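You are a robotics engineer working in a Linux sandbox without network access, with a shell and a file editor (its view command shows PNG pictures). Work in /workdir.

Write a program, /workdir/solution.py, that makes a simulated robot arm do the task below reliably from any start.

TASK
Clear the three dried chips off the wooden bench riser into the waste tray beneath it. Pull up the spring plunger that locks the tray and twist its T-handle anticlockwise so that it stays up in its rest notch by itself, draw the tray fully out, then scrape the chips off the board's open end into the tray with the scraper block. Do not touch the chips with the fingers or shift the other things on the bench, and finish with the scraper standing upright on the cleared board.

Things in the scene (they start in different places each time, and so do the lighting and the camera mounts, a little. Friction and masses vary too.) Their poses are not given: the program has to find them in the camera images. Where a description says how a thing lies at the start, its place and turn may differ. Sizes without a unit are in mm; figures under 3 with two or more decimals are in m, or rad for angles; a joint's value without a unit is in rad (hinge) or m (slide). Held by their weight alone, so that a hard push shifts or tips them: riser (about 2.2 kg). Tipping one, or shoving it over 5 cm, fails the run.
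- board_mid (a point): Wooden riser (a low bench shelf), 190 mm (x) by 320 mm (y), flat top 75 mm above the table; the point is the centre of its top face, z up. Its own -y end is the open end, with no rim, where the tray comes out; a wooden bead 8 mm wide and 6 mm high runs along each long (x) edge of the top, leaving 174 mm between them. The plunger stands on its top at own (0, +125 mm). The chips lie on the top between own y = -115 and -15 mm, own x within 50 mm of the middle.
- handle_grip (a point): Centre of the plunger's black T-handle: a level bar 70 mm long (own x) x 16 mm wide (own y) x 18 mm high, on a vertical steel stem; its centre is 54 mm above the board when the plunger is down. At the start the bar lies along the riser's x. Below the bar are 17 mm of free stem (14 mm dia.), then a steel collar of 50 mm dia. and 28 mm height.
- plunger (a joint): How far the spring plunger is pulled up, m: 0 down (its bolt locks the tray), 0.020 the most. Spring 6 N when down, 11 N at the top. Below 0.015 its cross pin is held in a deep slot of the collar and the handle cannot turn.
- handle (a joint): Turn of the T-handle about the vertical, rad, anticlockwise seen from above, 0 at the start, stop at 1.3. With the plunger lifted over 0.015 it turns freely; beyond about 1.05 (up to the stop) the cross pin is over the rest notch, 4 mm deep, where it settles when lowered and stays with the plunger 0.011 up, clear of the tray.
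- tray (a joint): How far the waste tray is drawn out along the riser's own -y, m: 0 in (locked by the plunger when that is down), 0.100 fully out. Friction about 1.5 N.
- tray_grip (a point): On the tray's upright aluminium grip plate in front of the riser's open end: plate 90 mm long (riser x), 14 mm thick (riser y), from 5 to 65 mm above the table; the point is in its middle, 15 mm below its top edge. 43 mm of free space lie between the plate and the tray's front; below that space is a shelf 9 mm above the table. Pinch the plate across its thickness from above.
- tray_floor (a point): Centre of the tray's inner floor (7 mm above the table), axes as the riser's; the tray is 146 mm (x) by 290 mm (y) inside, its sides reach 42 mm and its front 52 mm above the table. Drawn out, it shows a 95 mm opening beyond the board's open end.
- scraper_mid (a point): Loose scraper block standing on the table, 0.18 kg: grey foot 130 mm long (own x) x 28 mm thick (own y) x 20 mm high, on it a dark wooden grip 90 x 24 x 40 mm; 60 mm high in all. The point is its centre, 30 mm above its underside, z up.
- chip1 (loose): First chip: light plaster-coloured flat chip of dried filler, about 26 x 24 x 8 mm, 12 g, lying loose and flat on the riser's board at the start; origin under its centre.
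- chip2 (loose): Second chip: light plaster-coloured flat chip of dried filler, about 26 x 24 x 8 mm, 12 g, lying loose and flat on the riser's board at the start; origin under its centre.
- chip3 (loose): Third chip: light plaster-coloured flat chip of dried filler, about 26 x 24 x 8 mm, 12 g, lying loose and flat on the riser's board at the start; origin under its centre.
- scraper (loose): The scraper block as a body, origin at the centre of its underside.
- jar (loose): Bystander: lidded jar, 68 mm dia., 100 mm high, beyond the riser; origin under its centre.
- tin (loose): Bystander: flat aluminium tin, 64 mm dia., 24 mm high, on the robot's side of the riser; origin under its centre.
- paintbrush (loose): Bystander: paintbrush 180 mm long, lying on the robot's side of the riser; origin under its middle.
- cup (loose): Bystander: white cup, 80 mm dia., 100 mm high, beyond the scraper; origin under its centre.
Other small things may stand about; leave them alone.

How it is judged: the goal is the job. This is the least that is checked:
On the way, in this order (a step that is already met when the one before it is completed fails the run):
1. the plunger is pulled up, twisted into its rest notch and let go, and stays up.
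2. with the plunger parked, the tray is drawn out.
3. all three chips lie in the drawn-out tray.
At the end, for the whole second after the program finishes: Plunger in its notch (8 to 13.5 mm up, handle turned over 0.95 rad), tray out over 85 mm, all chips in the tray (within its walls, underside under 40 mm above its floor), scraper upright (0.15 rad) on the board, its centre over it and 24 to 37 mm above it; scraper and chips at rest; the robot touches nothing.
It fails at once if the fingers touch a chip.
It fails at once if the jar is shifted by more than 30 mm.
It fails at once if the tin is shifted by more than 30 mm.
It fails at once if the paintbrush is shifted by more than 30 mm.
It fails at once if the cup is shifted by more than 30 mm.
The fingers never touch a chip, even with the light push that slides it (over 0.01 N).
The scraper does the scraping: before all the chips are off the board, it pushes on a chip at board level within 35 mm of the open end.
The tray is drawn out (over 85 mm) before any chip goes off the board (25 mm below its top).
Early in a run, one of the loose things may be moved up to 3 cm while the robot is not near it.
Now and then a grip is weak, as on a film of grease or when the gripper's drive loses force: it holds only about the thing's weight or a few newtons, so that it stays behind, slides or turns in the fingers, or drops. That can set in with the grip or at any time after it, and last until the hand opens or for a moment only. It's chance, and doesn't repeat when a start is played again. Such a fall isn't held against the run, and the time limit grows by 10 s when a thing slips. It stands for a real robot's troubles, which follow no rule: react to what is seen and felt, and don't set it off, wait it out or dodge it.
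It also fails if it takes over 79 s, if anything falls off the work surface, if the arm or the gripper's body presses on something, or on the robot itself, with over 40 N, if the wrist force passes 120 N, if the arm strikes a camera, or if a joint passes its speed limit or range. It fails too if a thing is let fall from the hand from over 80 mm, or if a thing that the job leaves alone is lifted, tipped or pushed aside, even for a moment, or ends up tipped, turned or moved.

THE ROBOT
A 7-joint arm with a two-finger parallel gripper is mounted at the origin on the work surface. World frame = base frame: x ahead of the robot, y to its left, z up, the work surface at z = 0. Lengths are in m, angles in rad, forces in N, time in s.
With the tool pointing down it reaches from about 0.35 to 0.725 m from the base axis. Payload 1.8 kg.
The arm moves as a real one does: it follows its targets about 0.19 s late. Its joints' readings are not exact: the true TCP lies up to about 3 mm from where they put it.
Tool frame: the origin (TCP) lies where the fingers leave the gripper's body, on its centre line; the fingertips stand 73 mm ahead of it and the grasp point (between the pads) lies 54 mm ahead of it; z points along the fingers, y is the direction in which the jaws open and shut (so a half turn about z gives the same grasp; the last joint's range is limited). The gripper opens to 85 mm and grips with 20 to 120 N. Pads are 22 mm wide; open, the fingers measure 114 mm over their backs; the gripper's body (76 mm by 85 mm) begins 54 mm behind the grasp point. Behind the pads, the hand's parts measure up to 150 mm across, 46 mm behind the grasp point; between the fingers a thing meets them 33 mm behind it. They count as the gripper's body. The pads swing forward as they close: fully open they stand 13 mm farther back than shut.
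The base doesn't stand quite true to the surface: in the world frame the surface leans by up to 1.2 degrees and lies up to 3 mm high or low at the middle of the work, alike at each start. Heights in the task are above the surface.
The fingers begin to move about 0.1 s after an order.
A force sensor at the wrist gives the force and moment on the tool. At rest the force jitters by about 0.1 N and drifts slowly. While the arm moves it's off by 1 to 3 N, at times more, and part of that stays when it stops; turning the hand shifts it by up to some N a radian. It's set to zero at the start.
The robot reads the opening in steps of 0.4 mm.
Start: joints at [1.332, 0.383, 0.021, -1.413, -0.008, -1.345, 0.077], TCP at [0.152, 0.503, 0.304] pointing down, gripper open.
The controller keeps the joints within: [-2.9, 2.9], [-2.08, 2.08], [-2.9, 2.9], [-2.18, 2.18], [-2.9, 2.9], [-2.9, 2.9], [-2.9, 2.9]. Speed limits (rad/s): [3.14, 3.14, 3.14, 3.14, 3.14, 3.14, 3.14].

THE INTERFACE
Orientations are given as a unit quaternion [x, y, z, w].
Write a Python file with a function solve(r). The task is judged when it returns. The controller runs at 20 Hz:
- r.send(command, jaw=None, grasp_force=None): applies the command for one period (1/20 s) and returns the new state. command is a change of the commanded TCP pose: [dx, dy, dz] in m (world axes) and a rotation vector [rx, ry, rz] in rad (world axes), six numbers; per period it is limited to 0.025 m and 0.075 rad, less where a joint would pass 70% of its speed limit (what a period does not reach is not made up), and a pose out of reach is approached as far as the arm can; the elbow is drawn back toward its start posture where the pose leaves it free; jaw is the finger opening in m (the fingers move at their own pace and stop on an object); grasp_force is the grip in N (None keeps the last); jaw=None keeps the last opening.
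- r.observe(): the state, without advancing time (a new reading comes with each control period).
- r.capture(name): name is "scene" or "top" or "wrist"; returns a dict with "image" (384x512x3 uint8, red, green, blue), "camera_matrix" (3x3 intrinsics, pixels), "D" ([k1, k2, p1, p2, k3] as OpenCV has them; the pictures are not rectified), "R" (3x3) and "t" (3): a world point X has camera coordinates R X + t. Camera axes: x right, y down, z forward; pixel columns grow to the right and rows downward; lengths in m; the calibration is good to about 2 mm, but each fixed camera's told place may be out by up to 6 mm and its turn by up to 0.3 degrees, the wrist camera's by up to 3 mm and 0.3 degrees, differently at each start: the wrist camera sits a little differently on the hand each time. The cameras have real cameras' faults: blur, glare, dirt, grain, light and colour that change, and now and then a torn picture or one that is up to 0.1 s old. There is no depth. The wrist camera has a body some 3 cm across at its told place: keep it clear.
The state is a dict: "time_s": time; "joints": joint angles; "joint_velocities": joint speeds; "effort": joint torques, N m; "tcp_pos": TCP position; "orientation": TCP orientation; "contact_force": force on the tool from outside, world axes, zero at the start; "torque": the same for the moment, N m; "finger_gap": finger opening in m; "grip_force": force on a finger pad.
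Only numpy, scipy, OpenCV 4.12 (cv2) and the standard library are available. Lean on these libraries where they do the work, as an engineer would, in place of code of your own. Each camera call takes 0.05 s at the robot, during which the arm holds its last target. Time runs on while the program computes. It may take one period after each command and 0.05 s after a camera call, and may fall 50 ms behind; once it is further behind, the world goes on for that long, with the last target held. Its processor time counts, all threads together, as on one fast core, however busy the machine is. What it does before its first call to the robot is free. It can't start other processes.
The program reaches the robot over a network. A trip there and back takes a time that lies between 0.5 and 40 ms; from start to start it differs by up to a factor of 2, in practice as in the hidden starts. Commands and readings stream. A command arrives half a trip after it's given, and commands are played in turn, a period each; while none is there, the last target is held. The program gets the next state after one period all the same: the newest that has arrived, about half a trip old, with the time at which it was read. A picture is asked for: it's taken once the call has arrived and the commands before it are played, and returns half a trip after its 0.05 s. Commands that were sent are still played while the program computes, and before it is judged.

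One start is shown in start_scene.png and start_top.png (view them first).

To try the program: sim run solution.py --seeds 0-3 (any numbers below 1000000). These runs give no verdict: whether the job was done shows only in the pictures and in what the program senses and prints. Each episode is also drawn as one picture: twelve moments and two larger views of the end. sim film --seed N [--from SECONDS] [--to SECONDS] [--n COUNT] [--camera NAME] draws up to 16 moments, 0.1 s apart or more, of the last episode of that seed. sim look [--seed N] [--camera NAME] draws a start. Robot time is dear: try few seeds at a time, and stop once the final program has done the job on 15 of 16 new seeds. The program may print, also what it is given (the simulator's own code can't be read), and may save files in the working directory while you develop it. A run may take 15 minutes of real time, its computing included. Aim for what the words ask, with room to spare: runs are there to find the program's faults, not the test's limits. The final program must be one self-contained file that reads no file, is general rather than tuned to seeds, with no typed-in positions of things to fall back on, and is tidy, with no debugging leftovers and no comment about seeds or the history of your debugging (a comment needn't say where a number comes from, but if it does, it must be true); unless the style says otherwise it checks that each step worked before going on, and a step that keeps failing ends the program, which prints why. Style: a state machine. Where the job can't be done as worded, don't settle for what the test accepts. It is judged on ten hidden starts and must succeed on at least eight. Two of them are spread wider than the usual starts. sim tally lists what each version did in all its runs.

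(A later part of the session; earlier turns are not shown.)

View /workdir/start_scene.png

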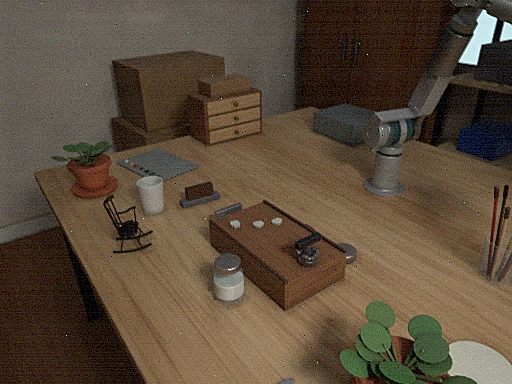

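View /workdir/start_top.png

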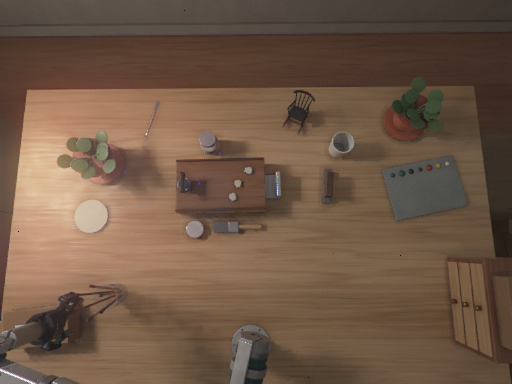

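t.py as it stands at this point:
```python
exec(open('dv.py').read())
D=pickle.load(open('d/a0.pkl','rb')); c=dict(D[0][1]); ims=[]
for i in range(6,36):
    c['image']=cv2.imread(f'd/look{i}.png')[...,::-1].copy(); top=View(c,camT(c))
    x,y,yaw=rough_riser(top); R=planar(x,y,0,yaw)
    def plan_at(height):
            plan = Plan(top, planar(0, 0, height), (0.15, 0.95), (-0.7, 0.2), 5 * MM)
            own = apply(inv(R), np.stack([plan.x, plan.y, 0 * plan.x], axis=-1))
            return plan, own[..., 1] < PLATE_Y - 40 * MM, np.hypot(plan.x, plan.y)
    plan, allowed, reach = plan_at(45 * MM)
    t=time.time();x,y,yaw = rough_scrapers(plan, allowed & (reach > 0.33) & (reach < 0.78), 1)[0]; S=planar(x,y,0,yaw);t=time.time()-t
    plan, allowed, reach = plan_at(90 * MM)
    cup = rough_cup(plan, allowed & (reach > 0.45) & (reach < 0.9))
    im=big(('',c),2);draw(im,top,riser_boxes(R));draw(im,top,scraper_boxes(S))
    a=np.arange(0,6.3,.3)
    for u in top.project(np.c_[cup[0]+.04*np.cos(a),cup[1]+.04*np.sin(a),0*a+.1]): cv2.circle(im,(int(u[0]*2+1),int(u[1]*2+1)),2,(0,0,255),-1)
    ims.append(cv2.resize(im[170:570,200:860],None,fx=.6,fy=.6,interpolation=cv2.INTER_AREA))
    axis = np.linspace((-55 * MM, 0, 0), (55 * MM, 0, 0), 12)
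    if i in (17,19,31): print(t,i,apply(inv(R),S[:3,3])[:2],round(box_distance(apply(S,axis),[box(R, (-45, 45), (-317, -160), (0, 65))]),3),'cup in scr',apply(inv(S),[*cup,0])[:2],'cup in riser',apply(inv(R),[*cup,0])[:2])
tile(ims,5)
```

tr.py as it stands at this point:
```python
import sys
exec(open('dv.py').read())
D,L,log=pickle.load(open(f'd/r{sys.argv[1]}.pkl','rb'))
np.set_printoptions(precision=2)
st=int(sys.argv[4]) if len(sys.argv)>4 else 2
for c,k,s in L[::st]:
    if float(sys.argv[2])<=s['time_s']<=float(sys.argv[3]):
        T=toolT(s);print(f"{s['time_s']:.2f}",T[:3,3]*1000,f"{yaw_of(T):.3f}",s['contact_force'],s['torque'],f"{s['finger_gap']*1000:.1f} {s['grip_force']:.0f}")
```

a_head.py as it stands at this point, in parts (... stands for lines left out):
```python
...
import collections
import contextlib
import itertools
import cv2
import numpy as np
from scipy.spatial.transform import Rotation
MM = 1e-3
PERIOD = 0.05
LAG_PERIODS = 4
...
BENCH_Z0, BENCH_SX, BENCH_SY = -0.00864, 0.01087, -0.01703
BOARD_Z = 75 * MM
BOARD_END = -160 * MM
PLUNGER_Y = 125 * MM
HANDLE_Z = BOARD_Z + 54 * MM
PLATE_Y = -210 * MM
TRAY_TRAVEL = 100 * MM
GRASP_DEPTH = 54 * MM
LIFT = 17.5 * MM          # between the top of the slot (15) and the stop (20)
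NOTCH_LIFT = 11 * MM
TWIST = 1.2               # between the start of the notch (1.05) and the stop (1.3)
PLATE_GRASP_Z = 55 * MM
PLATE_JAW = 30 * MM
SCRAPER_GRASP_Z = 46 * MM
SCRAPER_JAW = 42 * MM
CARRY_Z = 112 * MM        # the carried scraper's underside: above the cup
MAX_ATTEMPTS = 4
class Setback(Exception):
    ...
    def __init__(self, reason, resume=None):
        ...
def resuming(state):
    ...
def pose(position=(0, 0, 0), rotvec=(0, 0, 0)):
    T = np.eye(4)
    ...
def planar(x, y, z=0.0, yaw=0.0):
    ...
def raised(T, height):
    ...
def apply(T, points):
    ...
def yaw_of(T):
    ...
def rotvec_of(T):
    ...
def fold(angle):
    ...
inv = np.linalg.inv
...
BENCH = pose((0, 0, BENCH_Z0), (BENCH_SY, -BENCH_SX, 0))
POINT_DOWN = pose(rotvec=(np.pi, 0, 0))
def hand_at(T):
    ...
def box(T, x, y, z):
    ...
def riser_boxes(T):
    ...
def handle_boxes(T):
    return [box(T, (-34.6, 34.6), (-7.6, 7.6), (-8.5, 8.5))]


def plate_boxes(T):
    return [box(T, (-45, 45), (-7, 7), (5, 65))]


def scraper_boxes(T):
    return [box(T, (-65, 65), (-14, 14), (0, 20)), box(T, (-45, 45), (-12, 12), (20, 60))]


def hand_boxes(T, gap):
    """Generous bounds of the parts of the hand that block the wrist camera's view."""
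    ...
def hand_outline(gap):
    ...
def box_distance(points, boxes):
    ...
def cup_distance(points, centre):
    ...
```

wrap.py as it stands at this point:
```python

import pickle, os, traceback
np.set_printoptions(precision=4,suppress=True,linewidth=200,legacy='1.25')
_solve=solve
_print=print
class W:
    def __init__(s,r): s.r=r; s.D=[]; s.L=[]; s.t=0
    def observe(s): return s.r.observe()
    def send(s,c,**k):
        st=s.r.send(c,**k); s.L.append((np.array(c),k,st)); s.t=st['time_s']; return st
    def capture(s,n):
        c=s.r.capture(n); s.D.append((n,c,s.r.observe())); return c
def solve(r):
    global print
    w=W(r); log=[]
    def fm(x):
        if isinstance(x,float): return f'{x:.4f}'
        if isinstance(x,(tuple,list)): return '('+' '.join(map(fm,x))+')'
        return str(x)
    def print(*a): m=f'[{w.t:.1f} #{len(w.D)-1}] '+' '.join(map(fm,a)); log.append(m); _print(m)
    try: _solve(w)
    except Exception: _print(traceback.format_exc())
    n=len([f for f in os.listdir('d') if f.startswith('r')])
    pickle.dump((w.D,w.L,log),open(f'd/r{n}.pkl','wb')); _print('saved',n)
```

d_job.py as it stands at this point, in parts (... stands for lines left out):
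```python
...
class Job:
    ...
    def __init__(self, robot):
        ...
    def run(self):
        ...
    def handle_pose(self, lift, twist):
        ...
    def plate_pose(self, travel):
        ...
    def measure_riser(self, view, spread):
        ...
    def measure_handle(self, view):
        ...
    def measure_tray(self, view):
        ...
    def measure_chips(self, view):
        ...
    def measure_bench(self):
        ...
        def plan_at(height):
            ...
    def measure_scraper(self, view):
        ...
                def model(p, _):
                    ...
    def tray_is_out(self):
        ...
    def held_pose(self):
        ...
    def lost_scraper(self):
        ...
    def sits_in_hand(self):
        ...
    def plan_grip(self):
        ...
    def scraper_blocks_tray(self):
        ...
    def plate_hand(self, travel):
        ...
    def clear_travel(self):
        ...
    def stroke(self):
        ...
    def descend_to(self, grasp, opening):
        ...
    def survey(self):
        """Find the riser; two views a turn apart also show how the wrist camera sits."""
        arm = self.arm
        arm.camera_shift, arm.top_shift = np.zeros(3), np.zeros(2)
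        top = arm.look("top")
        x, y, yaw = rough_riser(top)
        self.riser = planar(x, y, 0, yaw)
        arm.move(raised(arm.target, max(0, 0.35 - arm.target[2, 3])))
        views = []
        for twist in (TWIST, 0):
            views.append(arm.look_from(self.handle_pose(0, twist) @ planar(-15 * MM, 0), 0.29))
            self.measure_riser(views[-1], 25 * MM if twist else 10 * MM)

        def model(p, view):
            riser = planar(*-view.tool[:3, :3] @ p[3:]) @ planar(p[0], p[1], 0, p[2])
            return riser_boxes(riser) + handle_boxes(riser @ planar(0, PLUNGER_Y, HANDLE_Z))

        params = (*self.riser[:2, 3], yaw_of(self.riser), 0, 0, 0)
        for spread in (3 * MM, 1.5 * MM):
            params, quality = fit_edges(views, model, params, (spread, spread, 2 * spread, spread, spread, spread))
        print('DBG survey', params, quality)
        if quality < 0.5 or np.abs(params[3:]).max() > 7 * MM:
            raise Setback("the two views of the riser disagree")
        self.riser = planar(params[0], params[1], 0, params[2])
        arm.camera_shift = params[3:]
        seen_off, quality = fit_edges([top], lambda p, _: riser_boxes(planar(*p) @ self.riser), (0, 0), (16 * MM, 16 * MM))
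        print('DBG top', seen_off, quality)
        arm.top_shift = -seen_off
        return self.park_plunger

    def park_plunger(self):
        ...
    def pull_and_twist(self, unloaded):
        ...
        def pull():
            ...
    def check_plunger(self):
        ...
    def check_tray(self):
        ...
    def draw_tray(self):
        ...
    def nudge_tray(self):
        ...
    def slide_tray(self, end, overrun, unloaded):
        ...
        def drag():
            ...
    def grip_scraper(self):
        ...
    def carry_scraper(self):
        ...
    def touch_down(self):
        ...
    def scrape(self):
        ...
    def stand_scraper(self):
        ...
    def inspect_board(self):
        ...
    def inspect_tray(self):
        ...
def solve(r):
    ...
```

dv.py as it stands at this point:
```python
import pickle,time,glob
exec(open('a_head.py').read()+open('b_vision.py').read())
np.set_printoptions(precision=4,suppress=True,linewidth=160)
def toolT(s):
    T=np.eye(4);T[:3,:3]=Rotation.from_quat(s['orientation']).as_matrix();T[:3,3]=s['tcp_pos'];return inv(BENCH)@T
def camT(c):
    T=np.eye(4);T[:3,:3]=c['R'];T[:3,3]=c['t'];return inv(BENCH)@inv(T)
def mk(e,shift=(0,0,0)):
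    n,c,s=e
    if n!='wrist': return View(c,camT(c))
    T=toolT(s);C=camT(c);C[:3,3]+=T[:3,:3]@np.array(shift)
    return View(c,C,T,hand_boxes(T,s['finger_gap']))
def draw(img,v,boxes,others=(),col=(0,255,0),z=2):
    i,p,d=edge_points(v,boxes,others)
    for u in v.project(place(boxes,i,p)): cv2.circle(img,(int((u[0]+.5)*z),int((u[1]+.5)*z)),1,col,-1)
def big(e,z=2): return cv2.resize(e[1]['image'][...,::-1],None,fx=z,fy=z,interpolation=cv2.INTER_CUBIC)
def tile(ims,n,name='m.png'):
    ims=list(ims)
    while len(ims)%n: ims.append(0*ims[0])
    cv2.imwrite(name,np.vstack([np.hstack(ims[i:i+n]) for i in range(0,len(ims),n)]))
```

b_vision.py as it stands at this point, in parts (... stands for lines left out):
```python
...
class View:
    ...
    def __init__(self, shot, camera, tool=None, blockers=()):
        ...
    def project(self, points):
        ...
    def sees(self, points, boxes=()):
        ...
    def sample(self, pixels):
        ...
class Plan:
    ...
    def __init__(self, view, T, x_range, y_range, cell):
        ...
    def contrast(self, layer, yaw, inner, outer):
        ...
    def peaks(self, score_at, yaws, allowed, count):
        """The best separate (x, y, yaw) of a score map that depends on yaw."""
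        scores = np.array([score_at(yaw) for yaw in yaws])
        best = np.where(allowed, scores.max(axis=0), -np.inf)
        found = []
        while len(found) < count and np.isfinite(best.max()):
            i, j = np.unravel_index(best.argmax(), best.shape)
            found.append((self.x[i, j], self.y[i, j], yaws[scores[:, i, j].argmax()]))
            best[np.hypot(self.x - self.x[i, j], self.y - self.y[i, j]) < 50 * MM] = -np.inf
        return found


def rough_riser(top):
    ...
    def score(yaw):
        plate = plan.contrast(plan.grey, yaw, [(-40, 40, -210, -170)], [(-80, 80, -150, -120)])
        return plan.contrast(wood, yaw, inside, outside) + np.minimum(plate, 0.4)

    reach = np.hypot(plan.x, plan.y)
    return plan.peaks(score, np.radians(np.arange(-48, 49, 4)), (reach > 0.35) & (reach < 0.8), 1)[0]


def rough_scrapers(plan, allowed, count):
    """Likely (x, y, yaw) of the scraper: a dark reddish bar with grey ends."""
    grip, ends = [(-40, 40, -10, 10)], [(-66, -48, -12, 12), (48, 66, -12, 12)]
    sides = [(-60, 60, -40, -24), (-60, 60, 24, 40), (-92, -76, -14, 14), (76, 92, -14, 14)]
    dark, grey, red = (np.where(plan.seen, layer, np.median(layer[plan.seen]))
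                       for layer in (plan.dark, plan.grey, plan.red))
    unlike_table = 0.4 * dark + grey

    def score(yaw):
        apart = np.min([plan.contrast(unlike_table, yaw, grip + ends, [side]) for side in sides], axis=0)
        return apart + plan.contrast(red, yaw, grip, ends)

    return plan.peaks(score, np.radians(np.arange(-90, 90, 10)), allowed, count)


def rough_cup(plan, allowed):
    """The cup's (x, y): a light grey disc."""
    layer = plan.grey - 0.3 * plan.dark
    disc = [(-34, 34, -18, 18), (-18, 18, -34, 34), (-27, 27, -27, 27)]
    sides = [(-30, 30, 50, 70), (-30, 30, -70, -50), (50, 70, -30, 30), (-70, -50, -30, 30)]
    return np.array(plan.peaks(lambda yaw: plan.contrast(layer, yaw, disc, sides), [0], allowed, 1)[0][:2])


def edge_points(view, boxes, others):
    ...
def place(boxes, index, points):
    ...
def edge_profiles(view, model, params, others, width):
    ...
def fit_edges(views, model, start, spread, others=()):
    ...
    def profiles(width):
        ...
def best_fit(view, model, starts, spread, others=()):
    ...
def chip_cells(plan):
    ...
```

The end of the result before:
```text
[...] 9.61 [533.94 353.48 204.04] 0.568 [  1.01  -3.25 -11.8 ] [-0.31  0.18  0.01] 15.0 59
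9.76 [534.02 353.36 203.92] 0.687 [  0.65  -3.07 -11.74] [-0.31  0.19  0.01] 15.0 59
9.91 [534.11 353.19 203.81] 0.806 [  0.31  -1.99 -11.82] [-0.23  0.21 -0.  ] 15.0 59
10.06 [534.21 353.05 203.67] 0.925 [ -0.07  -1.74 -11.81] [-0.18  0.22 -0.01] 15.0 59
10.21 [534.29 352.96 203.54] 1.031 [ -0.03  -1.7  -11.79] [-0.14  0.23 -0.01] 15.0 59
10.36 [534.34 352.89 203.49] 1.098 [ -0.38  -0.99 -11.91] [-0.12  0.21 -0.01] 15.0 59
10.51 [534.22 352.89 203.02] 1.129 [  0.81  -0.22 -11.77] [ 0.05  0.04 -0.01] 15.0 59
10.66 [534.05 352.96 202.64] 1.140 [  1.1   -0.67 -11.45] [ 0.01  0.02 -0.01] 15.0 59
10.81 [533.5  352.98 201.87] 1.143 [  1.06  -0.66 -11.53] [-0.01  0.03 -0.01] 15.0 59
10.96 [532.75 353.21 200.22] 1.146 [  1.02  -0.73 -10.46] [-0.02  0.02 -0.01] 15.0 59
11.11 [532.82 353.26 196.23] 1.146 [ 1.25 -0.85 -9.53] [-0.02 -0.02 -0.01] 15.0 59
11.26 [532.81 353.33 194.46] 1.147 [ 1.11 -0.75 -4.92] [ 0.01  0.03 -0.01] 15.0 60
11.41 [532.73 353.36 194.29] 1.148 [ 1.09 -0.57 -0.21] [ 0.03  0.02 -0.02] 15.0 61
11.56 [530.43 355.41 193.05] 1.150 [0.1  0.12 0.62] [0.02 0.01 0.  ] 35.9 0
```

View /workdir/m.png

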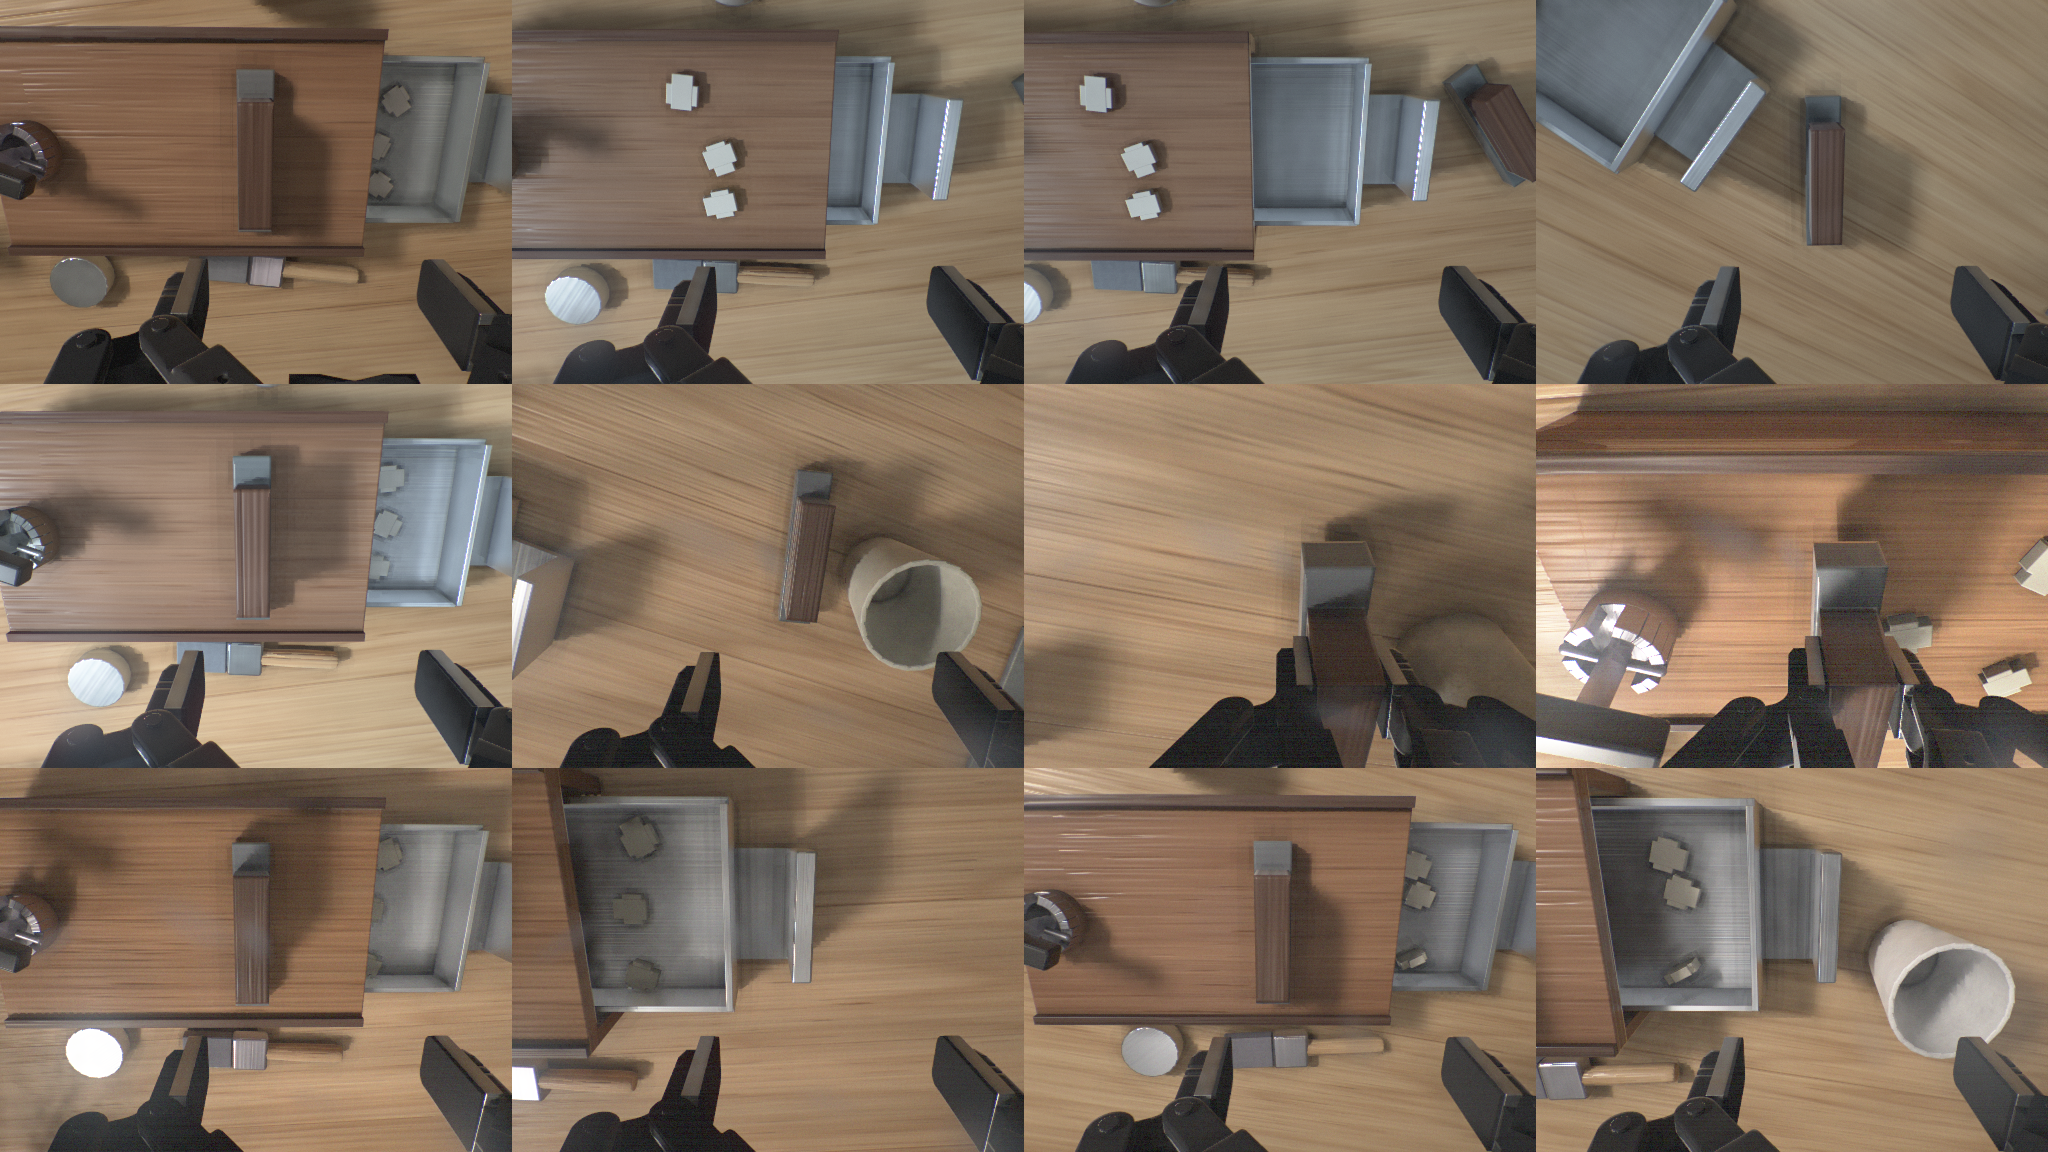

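```bash
cd /workdir; sim film --seed 6 --from 24 --to 28.5 --n 12 --camera scene; python3 - <<'E'
s=open('a_head.py').read()
s=s.replace('''def scraper_boxes''','''def tray_boxes(T):
    """Grip plate, front and sides of the tray, given the pose of the plate's foot."""
    return plate_boxes(T) + [box(T, (-77, 77), (50, 55), (4, 52)),
                             box(T, (-76, -73), (55, 170), (4, 42)),
                             box(T, (73, 76), (55, 170), (4, 42))]


def cup_rim_boxes(centre):
    return [box(planar(*centre, 0, angle), (36.5, 40), (-8, 8), (99.9, 100))
            for angle in np.radians(np.arange(0, 360, 30))]


def scraper_boxes''')
open('a_head.py','w').write(s)
E
cat > rp.py <<'E'
exec(open('dv.py').read())
exec(open('c_arm.py').read()+open('d_job.py').read())
import re
def load(n):
    D,L,log=pickle.load(open(f'd/r{n}.pkl','rb'))
    l=[x for x in log if 'DBG survey' in x][-1]
    p=np.array(l.split('survey [')[1].split(']')[0].split(),float)
    return D,log,p[3:]
def job(log,k):
    J=Job.__new__(Job)
    l=[x for x in log if 'DBG riser' in x and int(re.search(r'#(\d+)',x).group(1))<=k][-1]
    x,y,yaw=map(float,l.split('(')[1].split(')')[0].split()); J.riser=planar(x,y,0,yaw); return J
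E
cat > t.py <<'E'
exec(open('rp.py').read())
ims=[]
for n,k in ((1,11),(4,15),(3,6),(3,7),(1,5),(1,6)):
    D,log,sh=load(n); J=job(log,k); v=mk(D[k],sh)
    print(n,k,[tuple(np.round([f[0][0],f[1]],3)) for f in [fit_edges([v],lambda p,_:tray_boxes(J.plate_pose(p[0])),[s],[.012],riser_boxes(J.riser)) for s in np.arange(0,.11,.02)]])
    p,q=best_fit(v,lambda p,_:tray_boxes(J.plate_pose(p[0])),np.arange(0,.11,.02)[:,None],[.012],riser_boxes(J.riser))
    im=big(D[k]);draw(im,v,tray_boxes(J.plate_pose(p[0])),riser_boxes(J.riser));ims.append(im[:600,:800] if k>10 else im[:600,224:])
    if k>10:
        pl=Plan(v,J.riser@planar(0,0,.012),(-.073,.073),(-.255,-.13),.001)
        ims.append(cv2.resize(np.hstack([np.clip((f-np.median(f))*g+128,0,255).astype(np.uint8)[::-1,::-1,None].repeat(3,2) for f,g in ((pl.grey,600),(pl.dark,200))]),(800,600)))
D,log,sh=load(1); v=mk(D[7],sh); t=time.time()
p,q=fit_edges([v],lambda p,_:cup_rim_boxes(p),[.63,-.34],[.018,.018]);print(p,q,time.time()-t)
im=big(D[7]);draw(im,v,cup_rim_boxes(p));ims.append(im[168:,224:])
tile(ims,3)
for n,k in ((2,10),(3,11),(4,11),(1,10),(0,10)):
    D,log,sh=load(n); J=job(log,k); v=mk(D[k],sh); S=J.riser@planar(0,-.06)
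    model=lambda p,_:scraper_boxes(planar(p[0],p[1],.075,p[2]))
    print(n,fit_edges([v],model,(*S[:2,3],yaw_of(S)),(.016,.016,.15)))
    x0,y0=S[:2,3]
    plan = Plan(v, planar(0, 0, .075 + 45 * MM), (x0 - 0.18, x0 + 0.18),(y0 - 0.18, y0 + 0.18), 4 * MM)
    print('   ',np.array(rough_scrapers(plan,np.hypot(plan.x-x0,plan.y-y0)<.1,2)).ravel())
E
python3 t.py
```

View /workdir/m.png

```text
picture: /workdir/pics/part_0_6.png
1 11 [(np.float64(-0.005), np.float64(0.097)), (np.float64(0.033), np.float64(0.245)), (np.float64(0.045), np.float64(0.31)), (np.float64(0.059), np.float64(0.385)), (np.float64(0.083), np.float64(0.227)), (np.float64(0.1), np.float64(0.53))]
4 15 [(np.float64(-0.003), np.float64(0.229)), (np.float64(0.03), np.float64(0.112)), (np.float64(0.044), np.float64(0.245)), (np.float64(0.062), np.float64(0.306)), (np.float64(0.09), np.float64(0.285)), (np.float64(0.101), np.float64(0.527))]
3 6 [(np.float64(0.006), np.float64(0.3)), (np.float64(0.017), np.float64(0.29)), (np.float64(0.053), np.float64(0.664)), (np.float64(0.053), np.float64(0.66)), (np.float64(0.067), np.float64(0.307)), (np.float64(0.103), np.float64(0.168))]
3 7 [(np.float64(-0.003), np.float64(0.0)), (np.float64(0.027), np.float64(0.13)), (np.float64(0.04), np.float64(0.27)), (np.float64(0.068), np.float64(0.327)), (np.float64(0.086), np.float64(0.405)), (np.float64(0.1), np.float64(0.626))]
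1 5 [(np.float64(0.0), np.float64(0.785)), (np.float64(0.009), np.float64(0.204)), (np.float64(0.034), np.float64(0.207)), (np.float64(0.066), np.float64(0.134)), (np.float64(0.082), np.float64(0.098)), (np.float64(0.091), np.float64(0.052))]
1 6 [(np.float64(-0.004), np.float64(0.007)), (np.float64(0.024), np.float64(0.149)), (np.float64(0.049), np.float64(0.297)), (np.float64(0.068), np.float64(0.254)), (np.float64(0.086), np.float64(0.362)), (np.float64(0.1), np.float64(0.585))]
[ 0.6341 -0.3475] 0.4306049822064057 0.023576736450195312
2 (array([ 0.6297,  0.1124, -0.0894]), 0.9297297297297298)
    [ 0.6213  0.0967  0.1745  0.5533  0.0767 -1.3963]
3 (array([ 0.4827,  0.0753, -0.1369]), 0.7272727272727273)
    [ 0.4038  0.054  -1.5708  0.4278  0.138   1.0472]
4 (array([0.6537, 0.0109, 0.1856]), 0.7515151515151515)
    [ 0.621  -0.0102  0.      0.565   0.0338 -1.3963]
1 (array([ 0.52  ,  0.1695, -0.0399]), 0.8424242424242424)
    [ 0.5096  0.1624  0.1745  0.6056  0.1224 -0.8727]
0 (array([ 0.5284,  0.0914, -0.227 ]), 0.8571428571428571)
    [ 0.5203  0.0781 -0.1745  0.4403  0.0741  1.3963]
```

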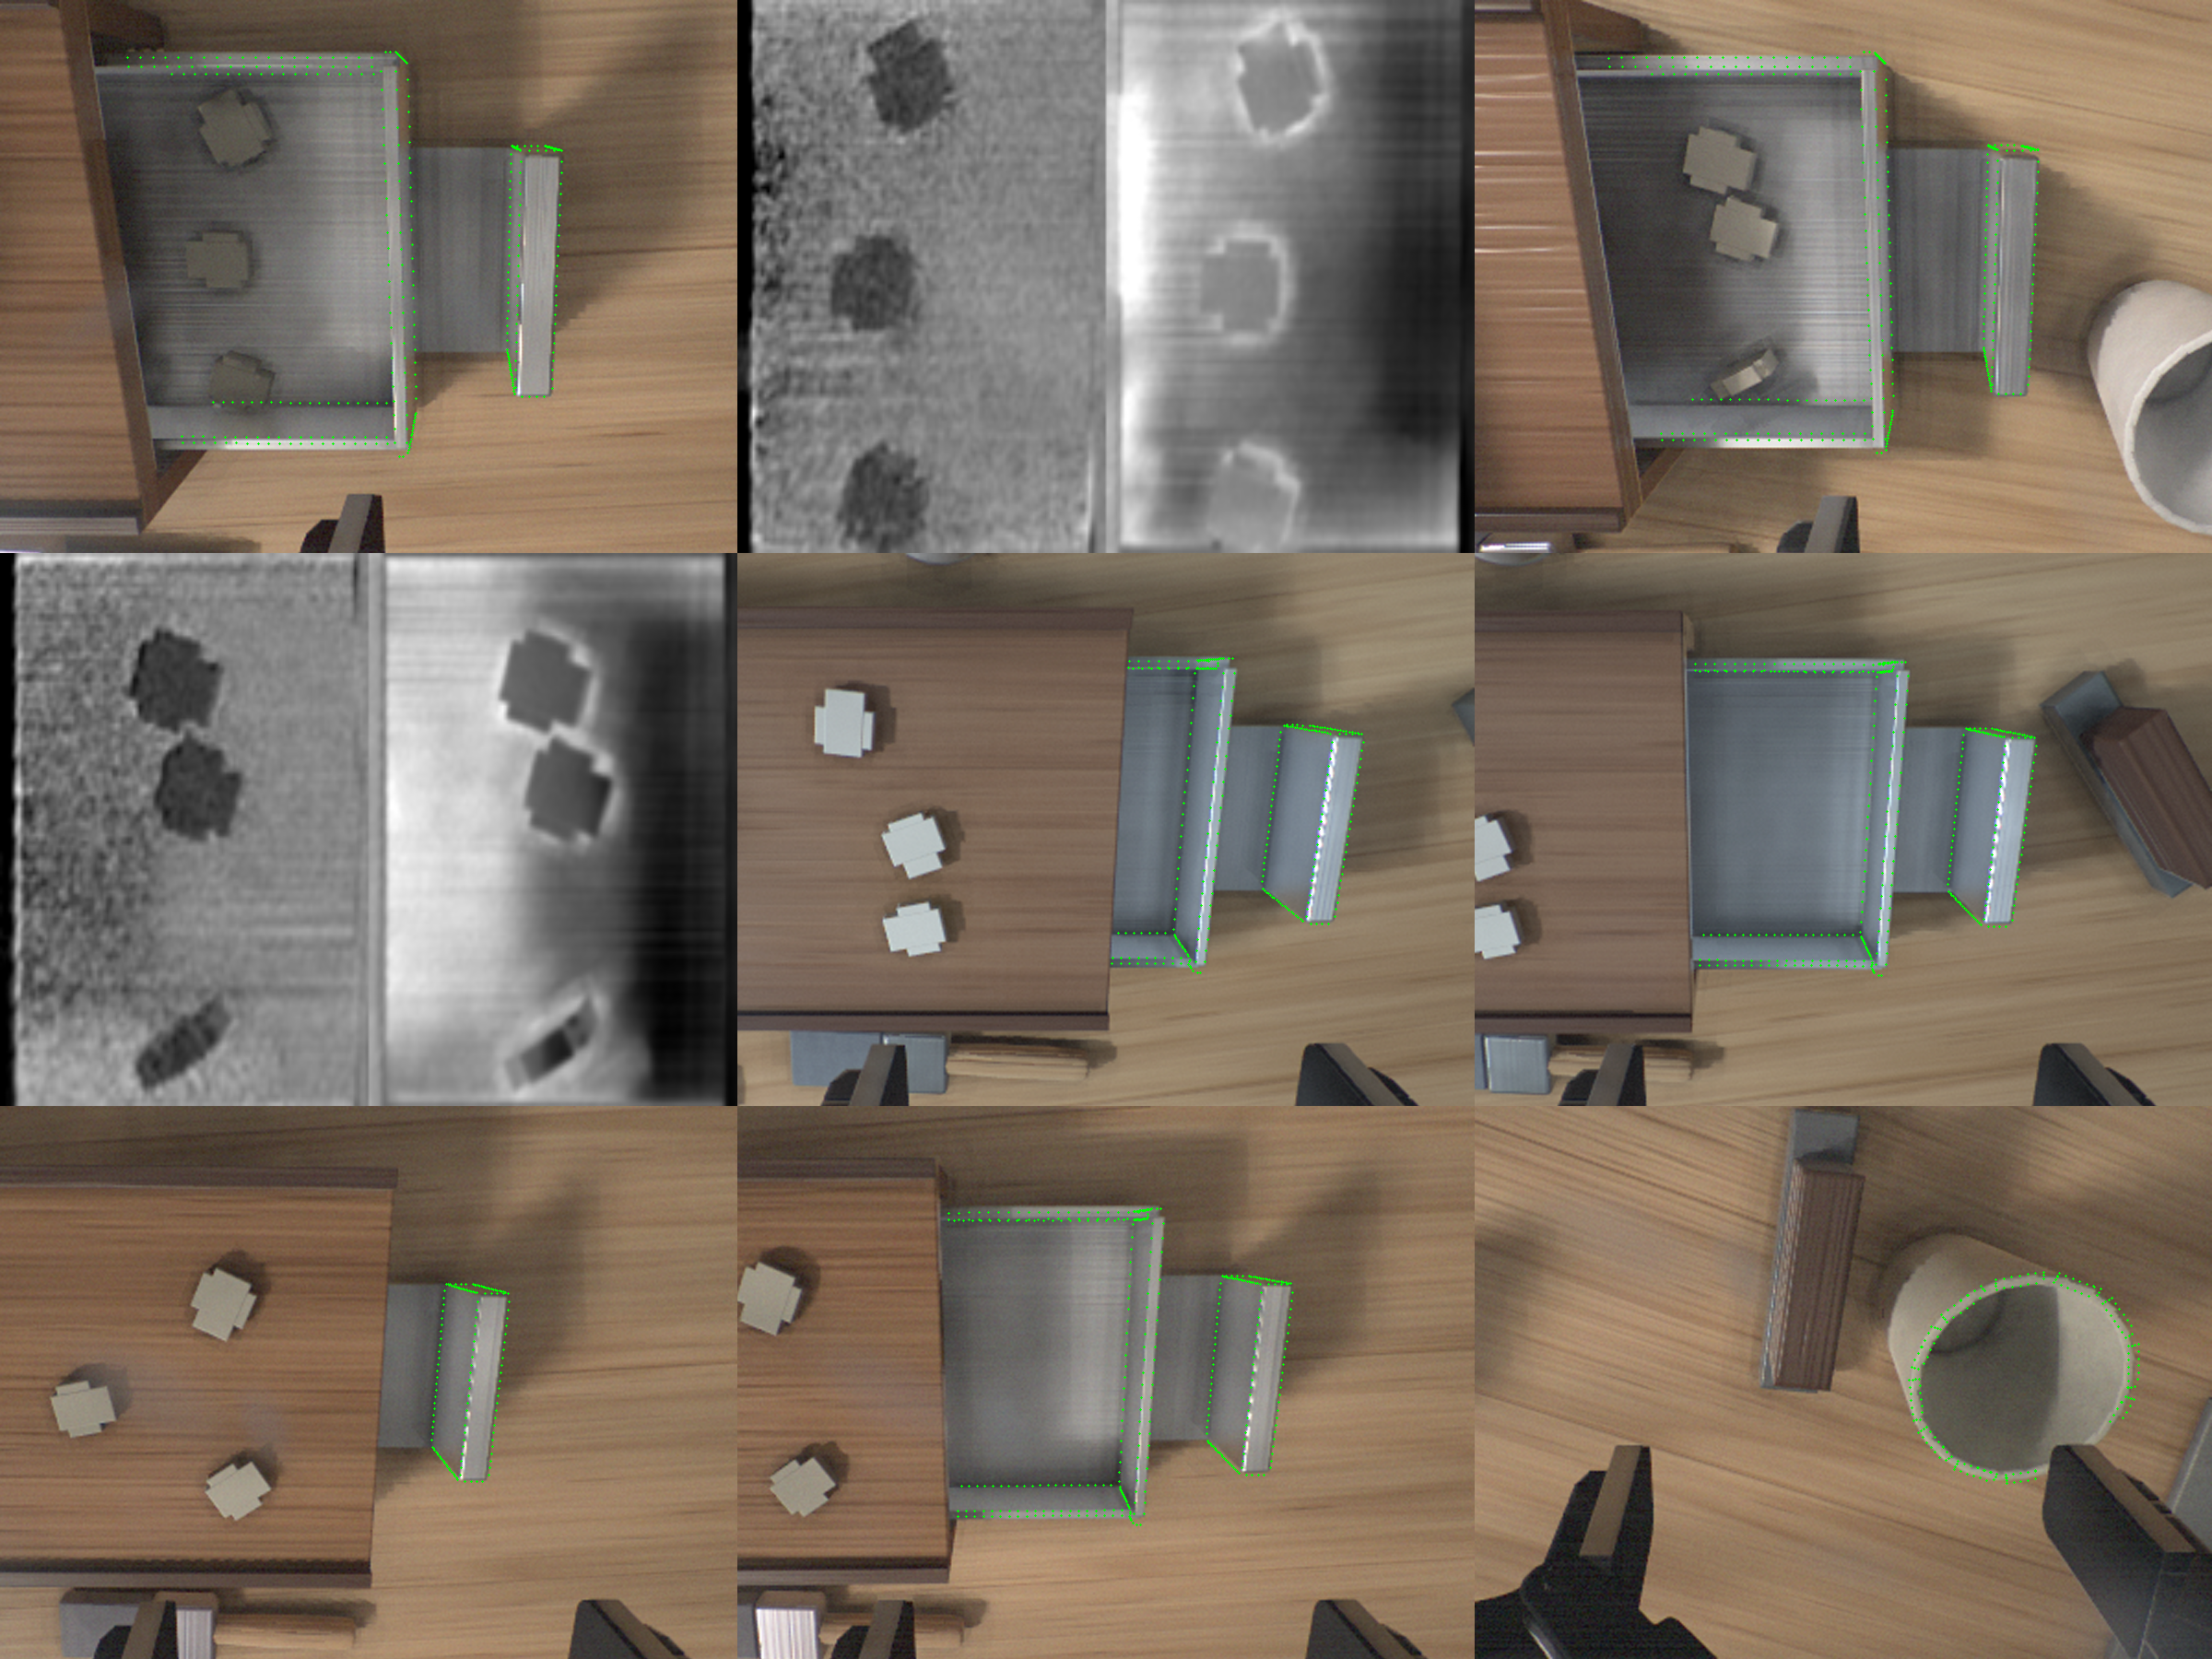

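View /workdir/pics/part_0_6.png

```bash
cd /workdir; python3 - <<'E'
s=open('b_vision.py').read()
s=s.replace('''def rough_scrapers(plan, allowed, count):
    """Likely (x, y, yaw) of the scraper: a dark reddish bar with grey ends."""''','''def rough_scrapers(plan, allowed, count, clear_ends=True):
    """Likely (x, y, yaw) of the scraper: a dark reddish bar with grey ends, on bare wood."""''')
s=s.replace('''    sides = [(-60, 60, -40, -24), (-60, 60, 24, 40), (-92, -76, -14, 14), (76, 92, -14, 14)]
''','''    sides = [(-60, 60, -40, -24), (-60, 60, 24, 40)]
    if clear_ends:
        sides += [(-92, -76, -14, 14), (76, 92, -14, 14)]
''')
open('b_vision.py','w').write(s)
E
cat > t.py <<'E'
exec(open('rp.py').read())
for n,k in ((2,10),(3,11),(4,11),(1,10),(0,10)):
    D,log,sh=load(n); J=job(log,k); v=mk(D[k],sh); S=J.riser@planar(0,-.06)
    x0,y0=S[:2,3]
    plan = Plan(v, planar(0, 0, .075 + 45 * MM), (x0 - 0.18, x0 + 0.18),(y0 - 0.18, y0 + 0.18), 4 * MM)
    print(S[:2,3],yaw_of(S),np.array(rough_scrapers(plan,np.hypot(plan.x-x0,plan.y-y0)<.1,2,False)).ravel())
D,log,sh=load(1); v=mk(D[11],sh)
for k in (7,11):
  print(fit_edges([mk(D[k],sh)],lambda p,_:cup_rim_boxes(p),[.634,-.3475],[.01,.01]))
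E
python3 t.py; python3 tr.py 1 32 37 3;  python3 tr.py 3 38 42 3
```

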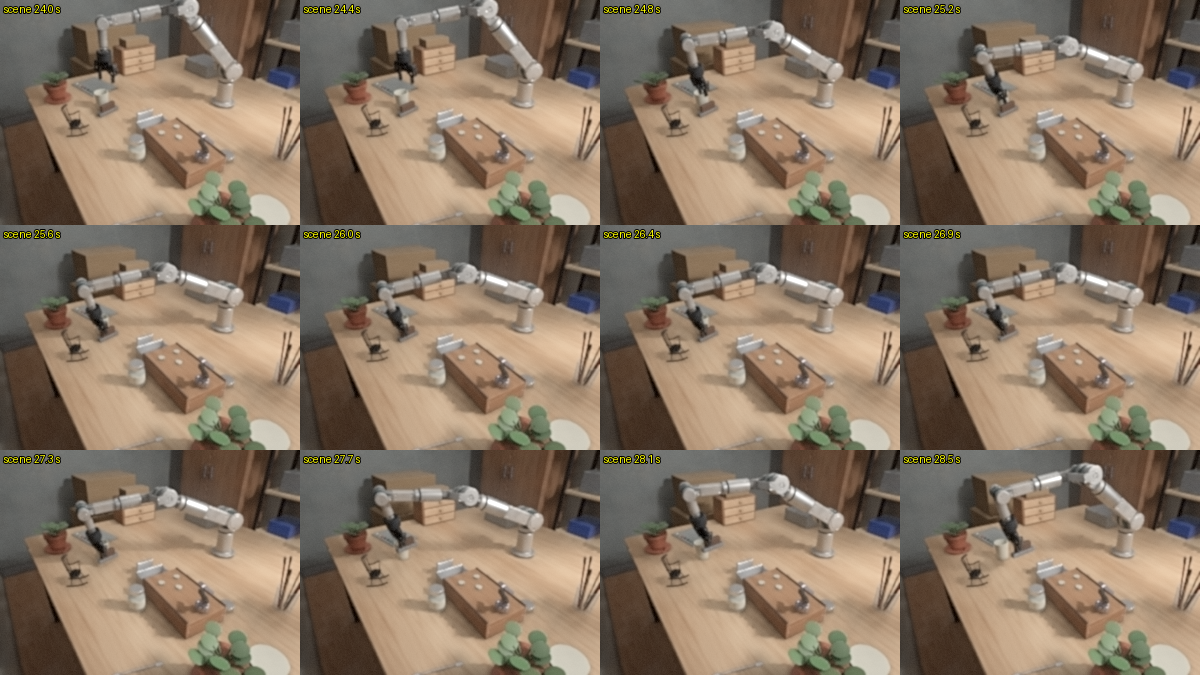

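```text
[0.6293 0.1127] -0.09819999999999998 [ 0.5653  0.0727 -1.2217  0.6293  0.0967  0.1745]
[0.4838 0.074 ] -0.12279999999999999 [ 0.4158  0.034  -1.2217  0.5078  0.022   1.0472]
[0.657  0.0058] 0.1906 [ 0.605  -0.0542 -0.8727  0.653  -0.0062  0.3491]
[0.5216 0.1704] -0.0453 [ 0.4576  0.1224 -1.0472  0.5176  0.1664  0.    ]
[0.5283 0.0901] -0.225 [ 0.5243  0.0781 -0.1745  0.5443  0.0261  0.8727]
(array([ 0.634 , -0.3475]), 0.42704626334519574)
(array([ 0.634 , -0.3475]), 0.0)
32.05 [568.17 240.37 175.52] -0.047 [ 1.28 -2.66 -2.35] [-0.05 -0.41  0.11] 22.9 78
32.20 [568.21 240.36 173.68] -0.043 [ 1.82 -2.83  1.79] [-0.03  0.01  0.11] 22.9 79
32.35 [568.21 240.3  173.53] -0.044 [ 2.19 -2.89  5.15] [0.02 0.3  0.14] 22.9 79
32.50 [568.25 240.32 173.54] -0.044 [ 2.15 -2.93  4.99] [0.01 0.3  0.14] 22.9 79
32.65 [568.27 240.3  173.55] -0.044 [ 2.14 -2.79  4.94] [0.02 0.25 0.14] 22.9 79
32.80 [568.24 239.79 173.45] -0.044 [ 2.96 -0.99  9.5 ] [0.15 0.33 0.06] 22.9 80
32.95 [566.26 236.77 173.42] -0.050 [ 3.   -0.45  7.03] [ 0.27  0.03 -0.05] 22.9 80
33.10 [565.07 226.97 173.4 ] -0.047 [ 1.4  -0.96  5.4 ] [ 0.24 -0.03  0.01] 22.9 80
33.25 [564.96 214.49 173.43] -0.048 [ 0.89 -1.11  4.41] [ 0.19 -0.11  0.01] 22.9 80
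33.40 [565.12 199.81 173.42] -0.043 [ 0.85 -1.77  1.01] [ 0.19 -0.17  0.06] 22.9 79
33.55 [565.97 182.76 173.59] -0.052 [ 1.19 -2.08 -1.7 ] [ 0.04 -0.27  0.07] 22.9 79
33.70 [567.42 165.66 174.46] -0.053 [ 1.65 -3.71 -2.35] [-0.13 -0.47  0.14] 22.9 79
33.85 [565.48 158.41 174.88] -0.048 [ 1.6  -2.34 -2.63] [ 0.02 -0.41  0.11] 22.9 79
34.00 [565.21 146.2  175.1 ] -0.048 [ 1.22 -2.58 -2.2 ] [-0.05 -0.43  0.13] 22.9 79
34.15 [564.6  135.01 175.  ] -0.048 [ 1.39 -2.61 -2.69] [-0.01 -0.43  0.11] 22.9 79
34.30 [564.29 122.86 174.75] -0.047 [ 1.4  -2.84 -3.16] [-0.03 -0.43  0.12] 22.9 79
34.45 [563.81 111.05 174.39] -0.047 [ 1.56 -2.37 -2.6 ] [-0.03 -0.42  0.11] 22.9 79
34.60 [563.45  98.89 174.05] -0.047 [ 1.51 -2.79 -2.91] [-0.02 -0.42  0.12] 22.9 79
34.75 [563.02  87.44 173.83] -0.050 [ 1.45 -2.85 -1.99] [-0.02 -0.32  0.1 ] 22.9 79
34.90 [562.83  81.28 173.62] -0.049 [ 1.51 -2.78 -1.52] [-0.   -0.27  0.1 ] 22.9 80
35.05 [562.64  80.33 173.47] -0.048 [ 1.31 -2.56 -1.08] [ 0.03 -0.28  0.09] 22.9 81
35.20 [562.64  79.87 173.5 ] -0.047 [ 1.27 -2.4  -0.79] [ 0.08 -0.25  0.08] 22.9 81
35.35 [562.68  79.77 173.55] -0.050 [ 1.31 -2.91 -0.9 ] [ 0.02 -0.19  0.1 ] 22.9 81
35.50 [562.82  88.5  174.44] -0.043 [ 1.47 -3.33 -2.51] [-0.11 -0.42  0.14] 22.9 81
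35.65 [563.51 105.93 174.57] -0.043 [ 1.44 -2.79 -2.85] [-0.04 -0.41  0.13] 22.9 81
35.80 [564.6  120.6  174.31] -0.045 [ 1.12 -3.16 -3.16] [-0.06 -0.43  0.13] 22.9 81
35.95 [565.38 136.01 174.22] -0.045 [ 1.28 -3.13 -2.94] [-0.04 -0.42  0.12] 22.9 81
36.10 [566.15 150.94 174.34] -0.046 [ 0.88 -2.68 -2.41] [-0.05 -0.42  0.12] 22.9 81
36.25 [566.32 163.55 174.45] -0.045 [ 1.37 -2.58 -2.37] [-0.   -0.43  0.12] 22.9 81
36.40 [566.16 168.75 174.6 ] -0.043 [ 1.37 -2.67 -2.86] [-0.02 -0.42  0.12] 22.9 81
36.55 [566.74 167.76 174.21] -0.047 [ 1.23 -2.85 -2.69] [-0.03 -0.42  0.1 ] 22.9 81
36.70 [567.42 166.67 173.6 ] -0.047 [ 1.43 -3.11  2.63] [-0.13  0.03  0.18] 22.9 81
36.85 [567.43 166.62 173.55] -0.047 [ 1.43 -3.43  5.42] [-0.04  0.13  0.18] 22.9 81
37.00 [567.42 166.63 173.55] -0.047 [ 1.6  -3.24  5.32] [-0.05  0.12  0.19] 22.9 81
38.08 [494.7  129.9  177.49] -0.124 [-0.51 -1.67 -1.25] [-0.03  0.   -0.02] 23.2 69
38.23 [494.89 129.34 175.18] -0.124 [-0.6  -1.71  1.32] [ 0.01  0.05 -0.01] 23.2 69
38.38 [494.93 129.31 175.01] -0.124 [-1.98 -1.55  8.44] [ 0.11  0.25 -0.04] 23.2 69
38.52 [494.91 129.37 174.96] -0.124 [-1.63 -1.88  7.91] [ 0.09  0.23 -0.07] 23.2 69
38.67 [494.93 129.4  174.98] -0.124 [-0.53 -1.5   6.88] [ 0.12  0.02 -0.08] 23.2 69
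38.83 [494.92 129.34 174.94] -0.123 [-0.65 -1.4   7.18] [ 0.14  0.03 -0.07] 23.2 69
38.98 [494.18 128.03 174.93] -0.115 [ 0.73 -0.95  3.98] [ 0.19 -0.16 -0.02] 23.2 69
39.12 [491.62 116.1  174.93] -0.116 [ 0.07 -0.38  2.06] [ 0.14 -0.07 -0.01] 23.2 69
39.27 [489.8  100.18 175.04] -0.117 [-0.4  -1.86 -0.71] [-0.   -0.02 -0.01] 23.2 68
39.42 [488.21  86.46 175.62] -0.126 [-0.23 -2.05 -1.13] [-0.02  0.   -0.02] 23.2 68
39.58 [486.45  76.07 176.07] -0.124 [-0.39 -2.31 -1.46] [-0.02 -0.01 -0.01] 23.2 68
39.73 [484.47  64.94 176.03] -0.125 [-0.46 -1.97 -1.15] [ 0.   -0.   -0.01] 23.2 68
39.88 [482.63  53.19 175.86] -0.125 [-0.48 -1.92 -1.52] [-0.02 -0.01 -0.02] 23.2 68
40.02 [480.7   41.55 175.52] -0.125 [-0.22 -2.3  -0.68] [-0.03 -0.   -0.01] 23.2 68
40.17 [478.8   29.7  175.22] -0.125 [-0.48 -1.47 -1.31] [-0.02  0.   -0.02] 23.2 68
40.33 [476.93  18.04 175.  ] -0.137 [-0.11 -2.33 -0.11] [ 0.04  0.04 -0.06] 23.2 68
40.48 [475.22   6.34 174.99] -0.131 [-0.25 -1.47  0.84] [ 0.13  0.04 -0.01] 23.2 68
40.62 [473.53  -4.99 174.96] -0.128 [-0.38 -1.36  2.41] [ 0.18  0.03 -0.02] 23.2 69
40.77 [472.58 -11.36 174.93] -0.128 [-0.08 -1.03  3.49] [ 0.25 -0.04 -0.02] 23.2 69
40.92 [472.3  -12.37 174.91] -0.125 [ 0.23 -1.1   4.37] [ 0.24 -0.1  -0.05] 23.2 69
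41.08 [472.27 -12.42 174.93] -0.123 [ 0.72 -0.97  5.21] [ 0.25 -0.18 -0.03] 23.2 69
41.23 [472.22 -12.42 174.93] -0.123 [ 0.19 -1.26  5.21] [ 0.21 -0.08 -0.01] 23.2 69
41.38 [472.14  -9.17 175.06] -0.125 [ 0.23 -4.3   0.76] [-0.27 -0.05 -0.02] 23.2 68
41.52 [472.43   9.58 174.98] -0.130 [-0.99 -2.24  2.43] [-0.16  0.   -0.03] 23.2 69
41.67 [475.15  26.19 174.95] -0.127 [-0.48 -2.84  0.9 ] [-0.16  0.01 -0.02] 23.2 69
41.83 [477.44  42.31 174.94] -0.127 [-0.25 -2.3  -1.08] [-0.05  0.01 -0.  ] 23.2 68
41.98 [479.78  57.1  175.37] -0.125 [-0.27 -2.07 -1.72] [-0.05  0.   -0.02] 23.2 68
```

```bash
cd /workdir; python3 - <<'E'
s=open('b_vision.py').read()
a=s.index("def rough_scrapers");b=s.index("def rough_cup")
s=s[:a]+'''def rough_scrapers(plan, allowed, count):
    """Likely (x, y, yaw) of the scraper from afar: a dark reddish bar with grey ends, on bare table."""
    grip, ends = [(-40, 40, -10, 10)], [(-66, -48, -12, 12), (48, 66, -12, 12)]
    sides = [(-60, 60, -40, -24), (-60, 60, 24, 40), (-92, -76, -14, 14), (76, 92, -14, 14)]
    unlike_table = 0.4 * plan.dark + plan.grey

    def score(yaw):
        apart = np.min([plan.contrast(unlike_table, yaw, grip + ends, [side]) for side in sides], axis=0)
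        return apart + plan.contrast(plan.red, yaw, grip, ends)

    return plan.peaks(score, np.radians(np.arange(-90, 90, 10)), allowed, count)


def grip_outlines(plan, allowed, count):
    """Likely (x, y, yaw) of the top of the scraper's grip from close by: edges on its four sides."""
    layers = [np.gradient(layer) for layer in (plan.dark, 2 * plan.grey, 3 * plan.red)]

    def edge(direction):
        slope = np.sqrt(sum((dx * np.cos(direction) + dy * np.sin(direction)) ** 2 for dx, dy in layers))
        return (plan.seen * slope / (slope + 0.08)).astype(np.float32)

    def score(yaw):
        long_sides = plan.contrast(edge(yaw + np.pi / 2), yaw, [(-45, 45, -14, -10), (-45, 45, 10, 14)],
                                   [(-45, 45, -30, -22), (-45, 45, 22, 30)])
        short_sides = plan.contrast(edge(yaw), yaw, [(-47, -43, -12, 12), (43, 47, -12, 12)], [(-35, 35, -8, 8)])
        return long_sides + short_sides

    return plan.peaks(score, np.radians(np.arange(-90, 90, 6)), allowed, count)


'''+s[b:]
s=s.replace("< 50 * MM] = -np.inf","< 30 * MM] = -np.inf")
open('b_vision.py','w').write(s)
E
cat > t.py <<'E'
exec(open('rp.py').read())
cases=[]
for n,k,h in ((2,10,.075),(3,11,.075),(4,11,.075),(1,10,.075),(0,10,.075),(0,7,0),(1,7,0),(2,7,0),(3,8,0),(4,8,0),(3,7,0)):
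    D,log,sh=load(n); cases.append((mk(D[k],sh),h))
for i in range(5): cases.append((mk(pickle.load(open(f'd/a{i}.pkl','rb'))[5]),0))
for v,h in cases:
    x0,y0=v.tool[:2,3];t=time.time()
    plan = Plan(v, planar(0, 0, h + 60 * MM), (x0 - 0.19, x0 + 0.19),(y0 - 0.19, y0 + 0.19), 2.5 * MM)
    c=grip_outlines(plan,np.hypot(plan.x-x0,plan.y-y0)<.15,3);t=time.time()-t
    model=lambda p,_:scraper_boxes(planar(p[0],p[1],h,p[2]))
    f=[fit_edges([v],model,s,(.012,.008,.1)) for s in c]
    print(round(t,2),[round(q,2) for p,q in f],f[0][0]-c[0])
E
python3 t.py
```

```text
0.09 [0.93, 0.23, 0.21] [0.     0.0001 0.0154]
0.09 [0.74, 0.22, 0.2] [-0.002  -0.0011 -0.0253]
0.09 [0.75, 0.25, 0.25] [ 0.001  -0.0001 -0.0248]
0.09 [0.84, 0.26, 0.3] [ 0.0005 -0.0002 -0.0398]
0.09 [0.86, 0.25, 0.23] [-0.0003  0.0007 -0.0175]
0.09 [0.85, 0.24, 0.25] [ 0.     -0.0012  0.0369]
0.09 [0.26, 0.86, 0.21] [-0.0008  0.0054 -0.0539]
0.08 [0.93, 0.18, 0.33] [0.0005 0.0001 0.0182]
0.09 [0.84, 0.48, 0.29] [ 0.0002 -0.0009  0.0236]
0.09 [0.91, 0.12, 0.17] [0.0011 0.0001 0.0404]
0.09 [0.27, 0.3, 0.25] [-0.0009  0.0034 -0.0209]
0.09 [0.3, 0.22, 0.18] [-0.0013 -0.0033  0.0396]
0.09 [0.94, 0.47, 0.32] [-0.0005 -0.0004  0.0097]
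0.09 [0.89, 0.19, 0.19] [-0.0004 -0.001  -0.0267]
0.09 [0.26, 0.17, 0.29] [-0.0008  0.0005 -0.0112]
0.09 [0.24, 0.11, 0.12] [-0.0109 -0.009   0.0359]
```

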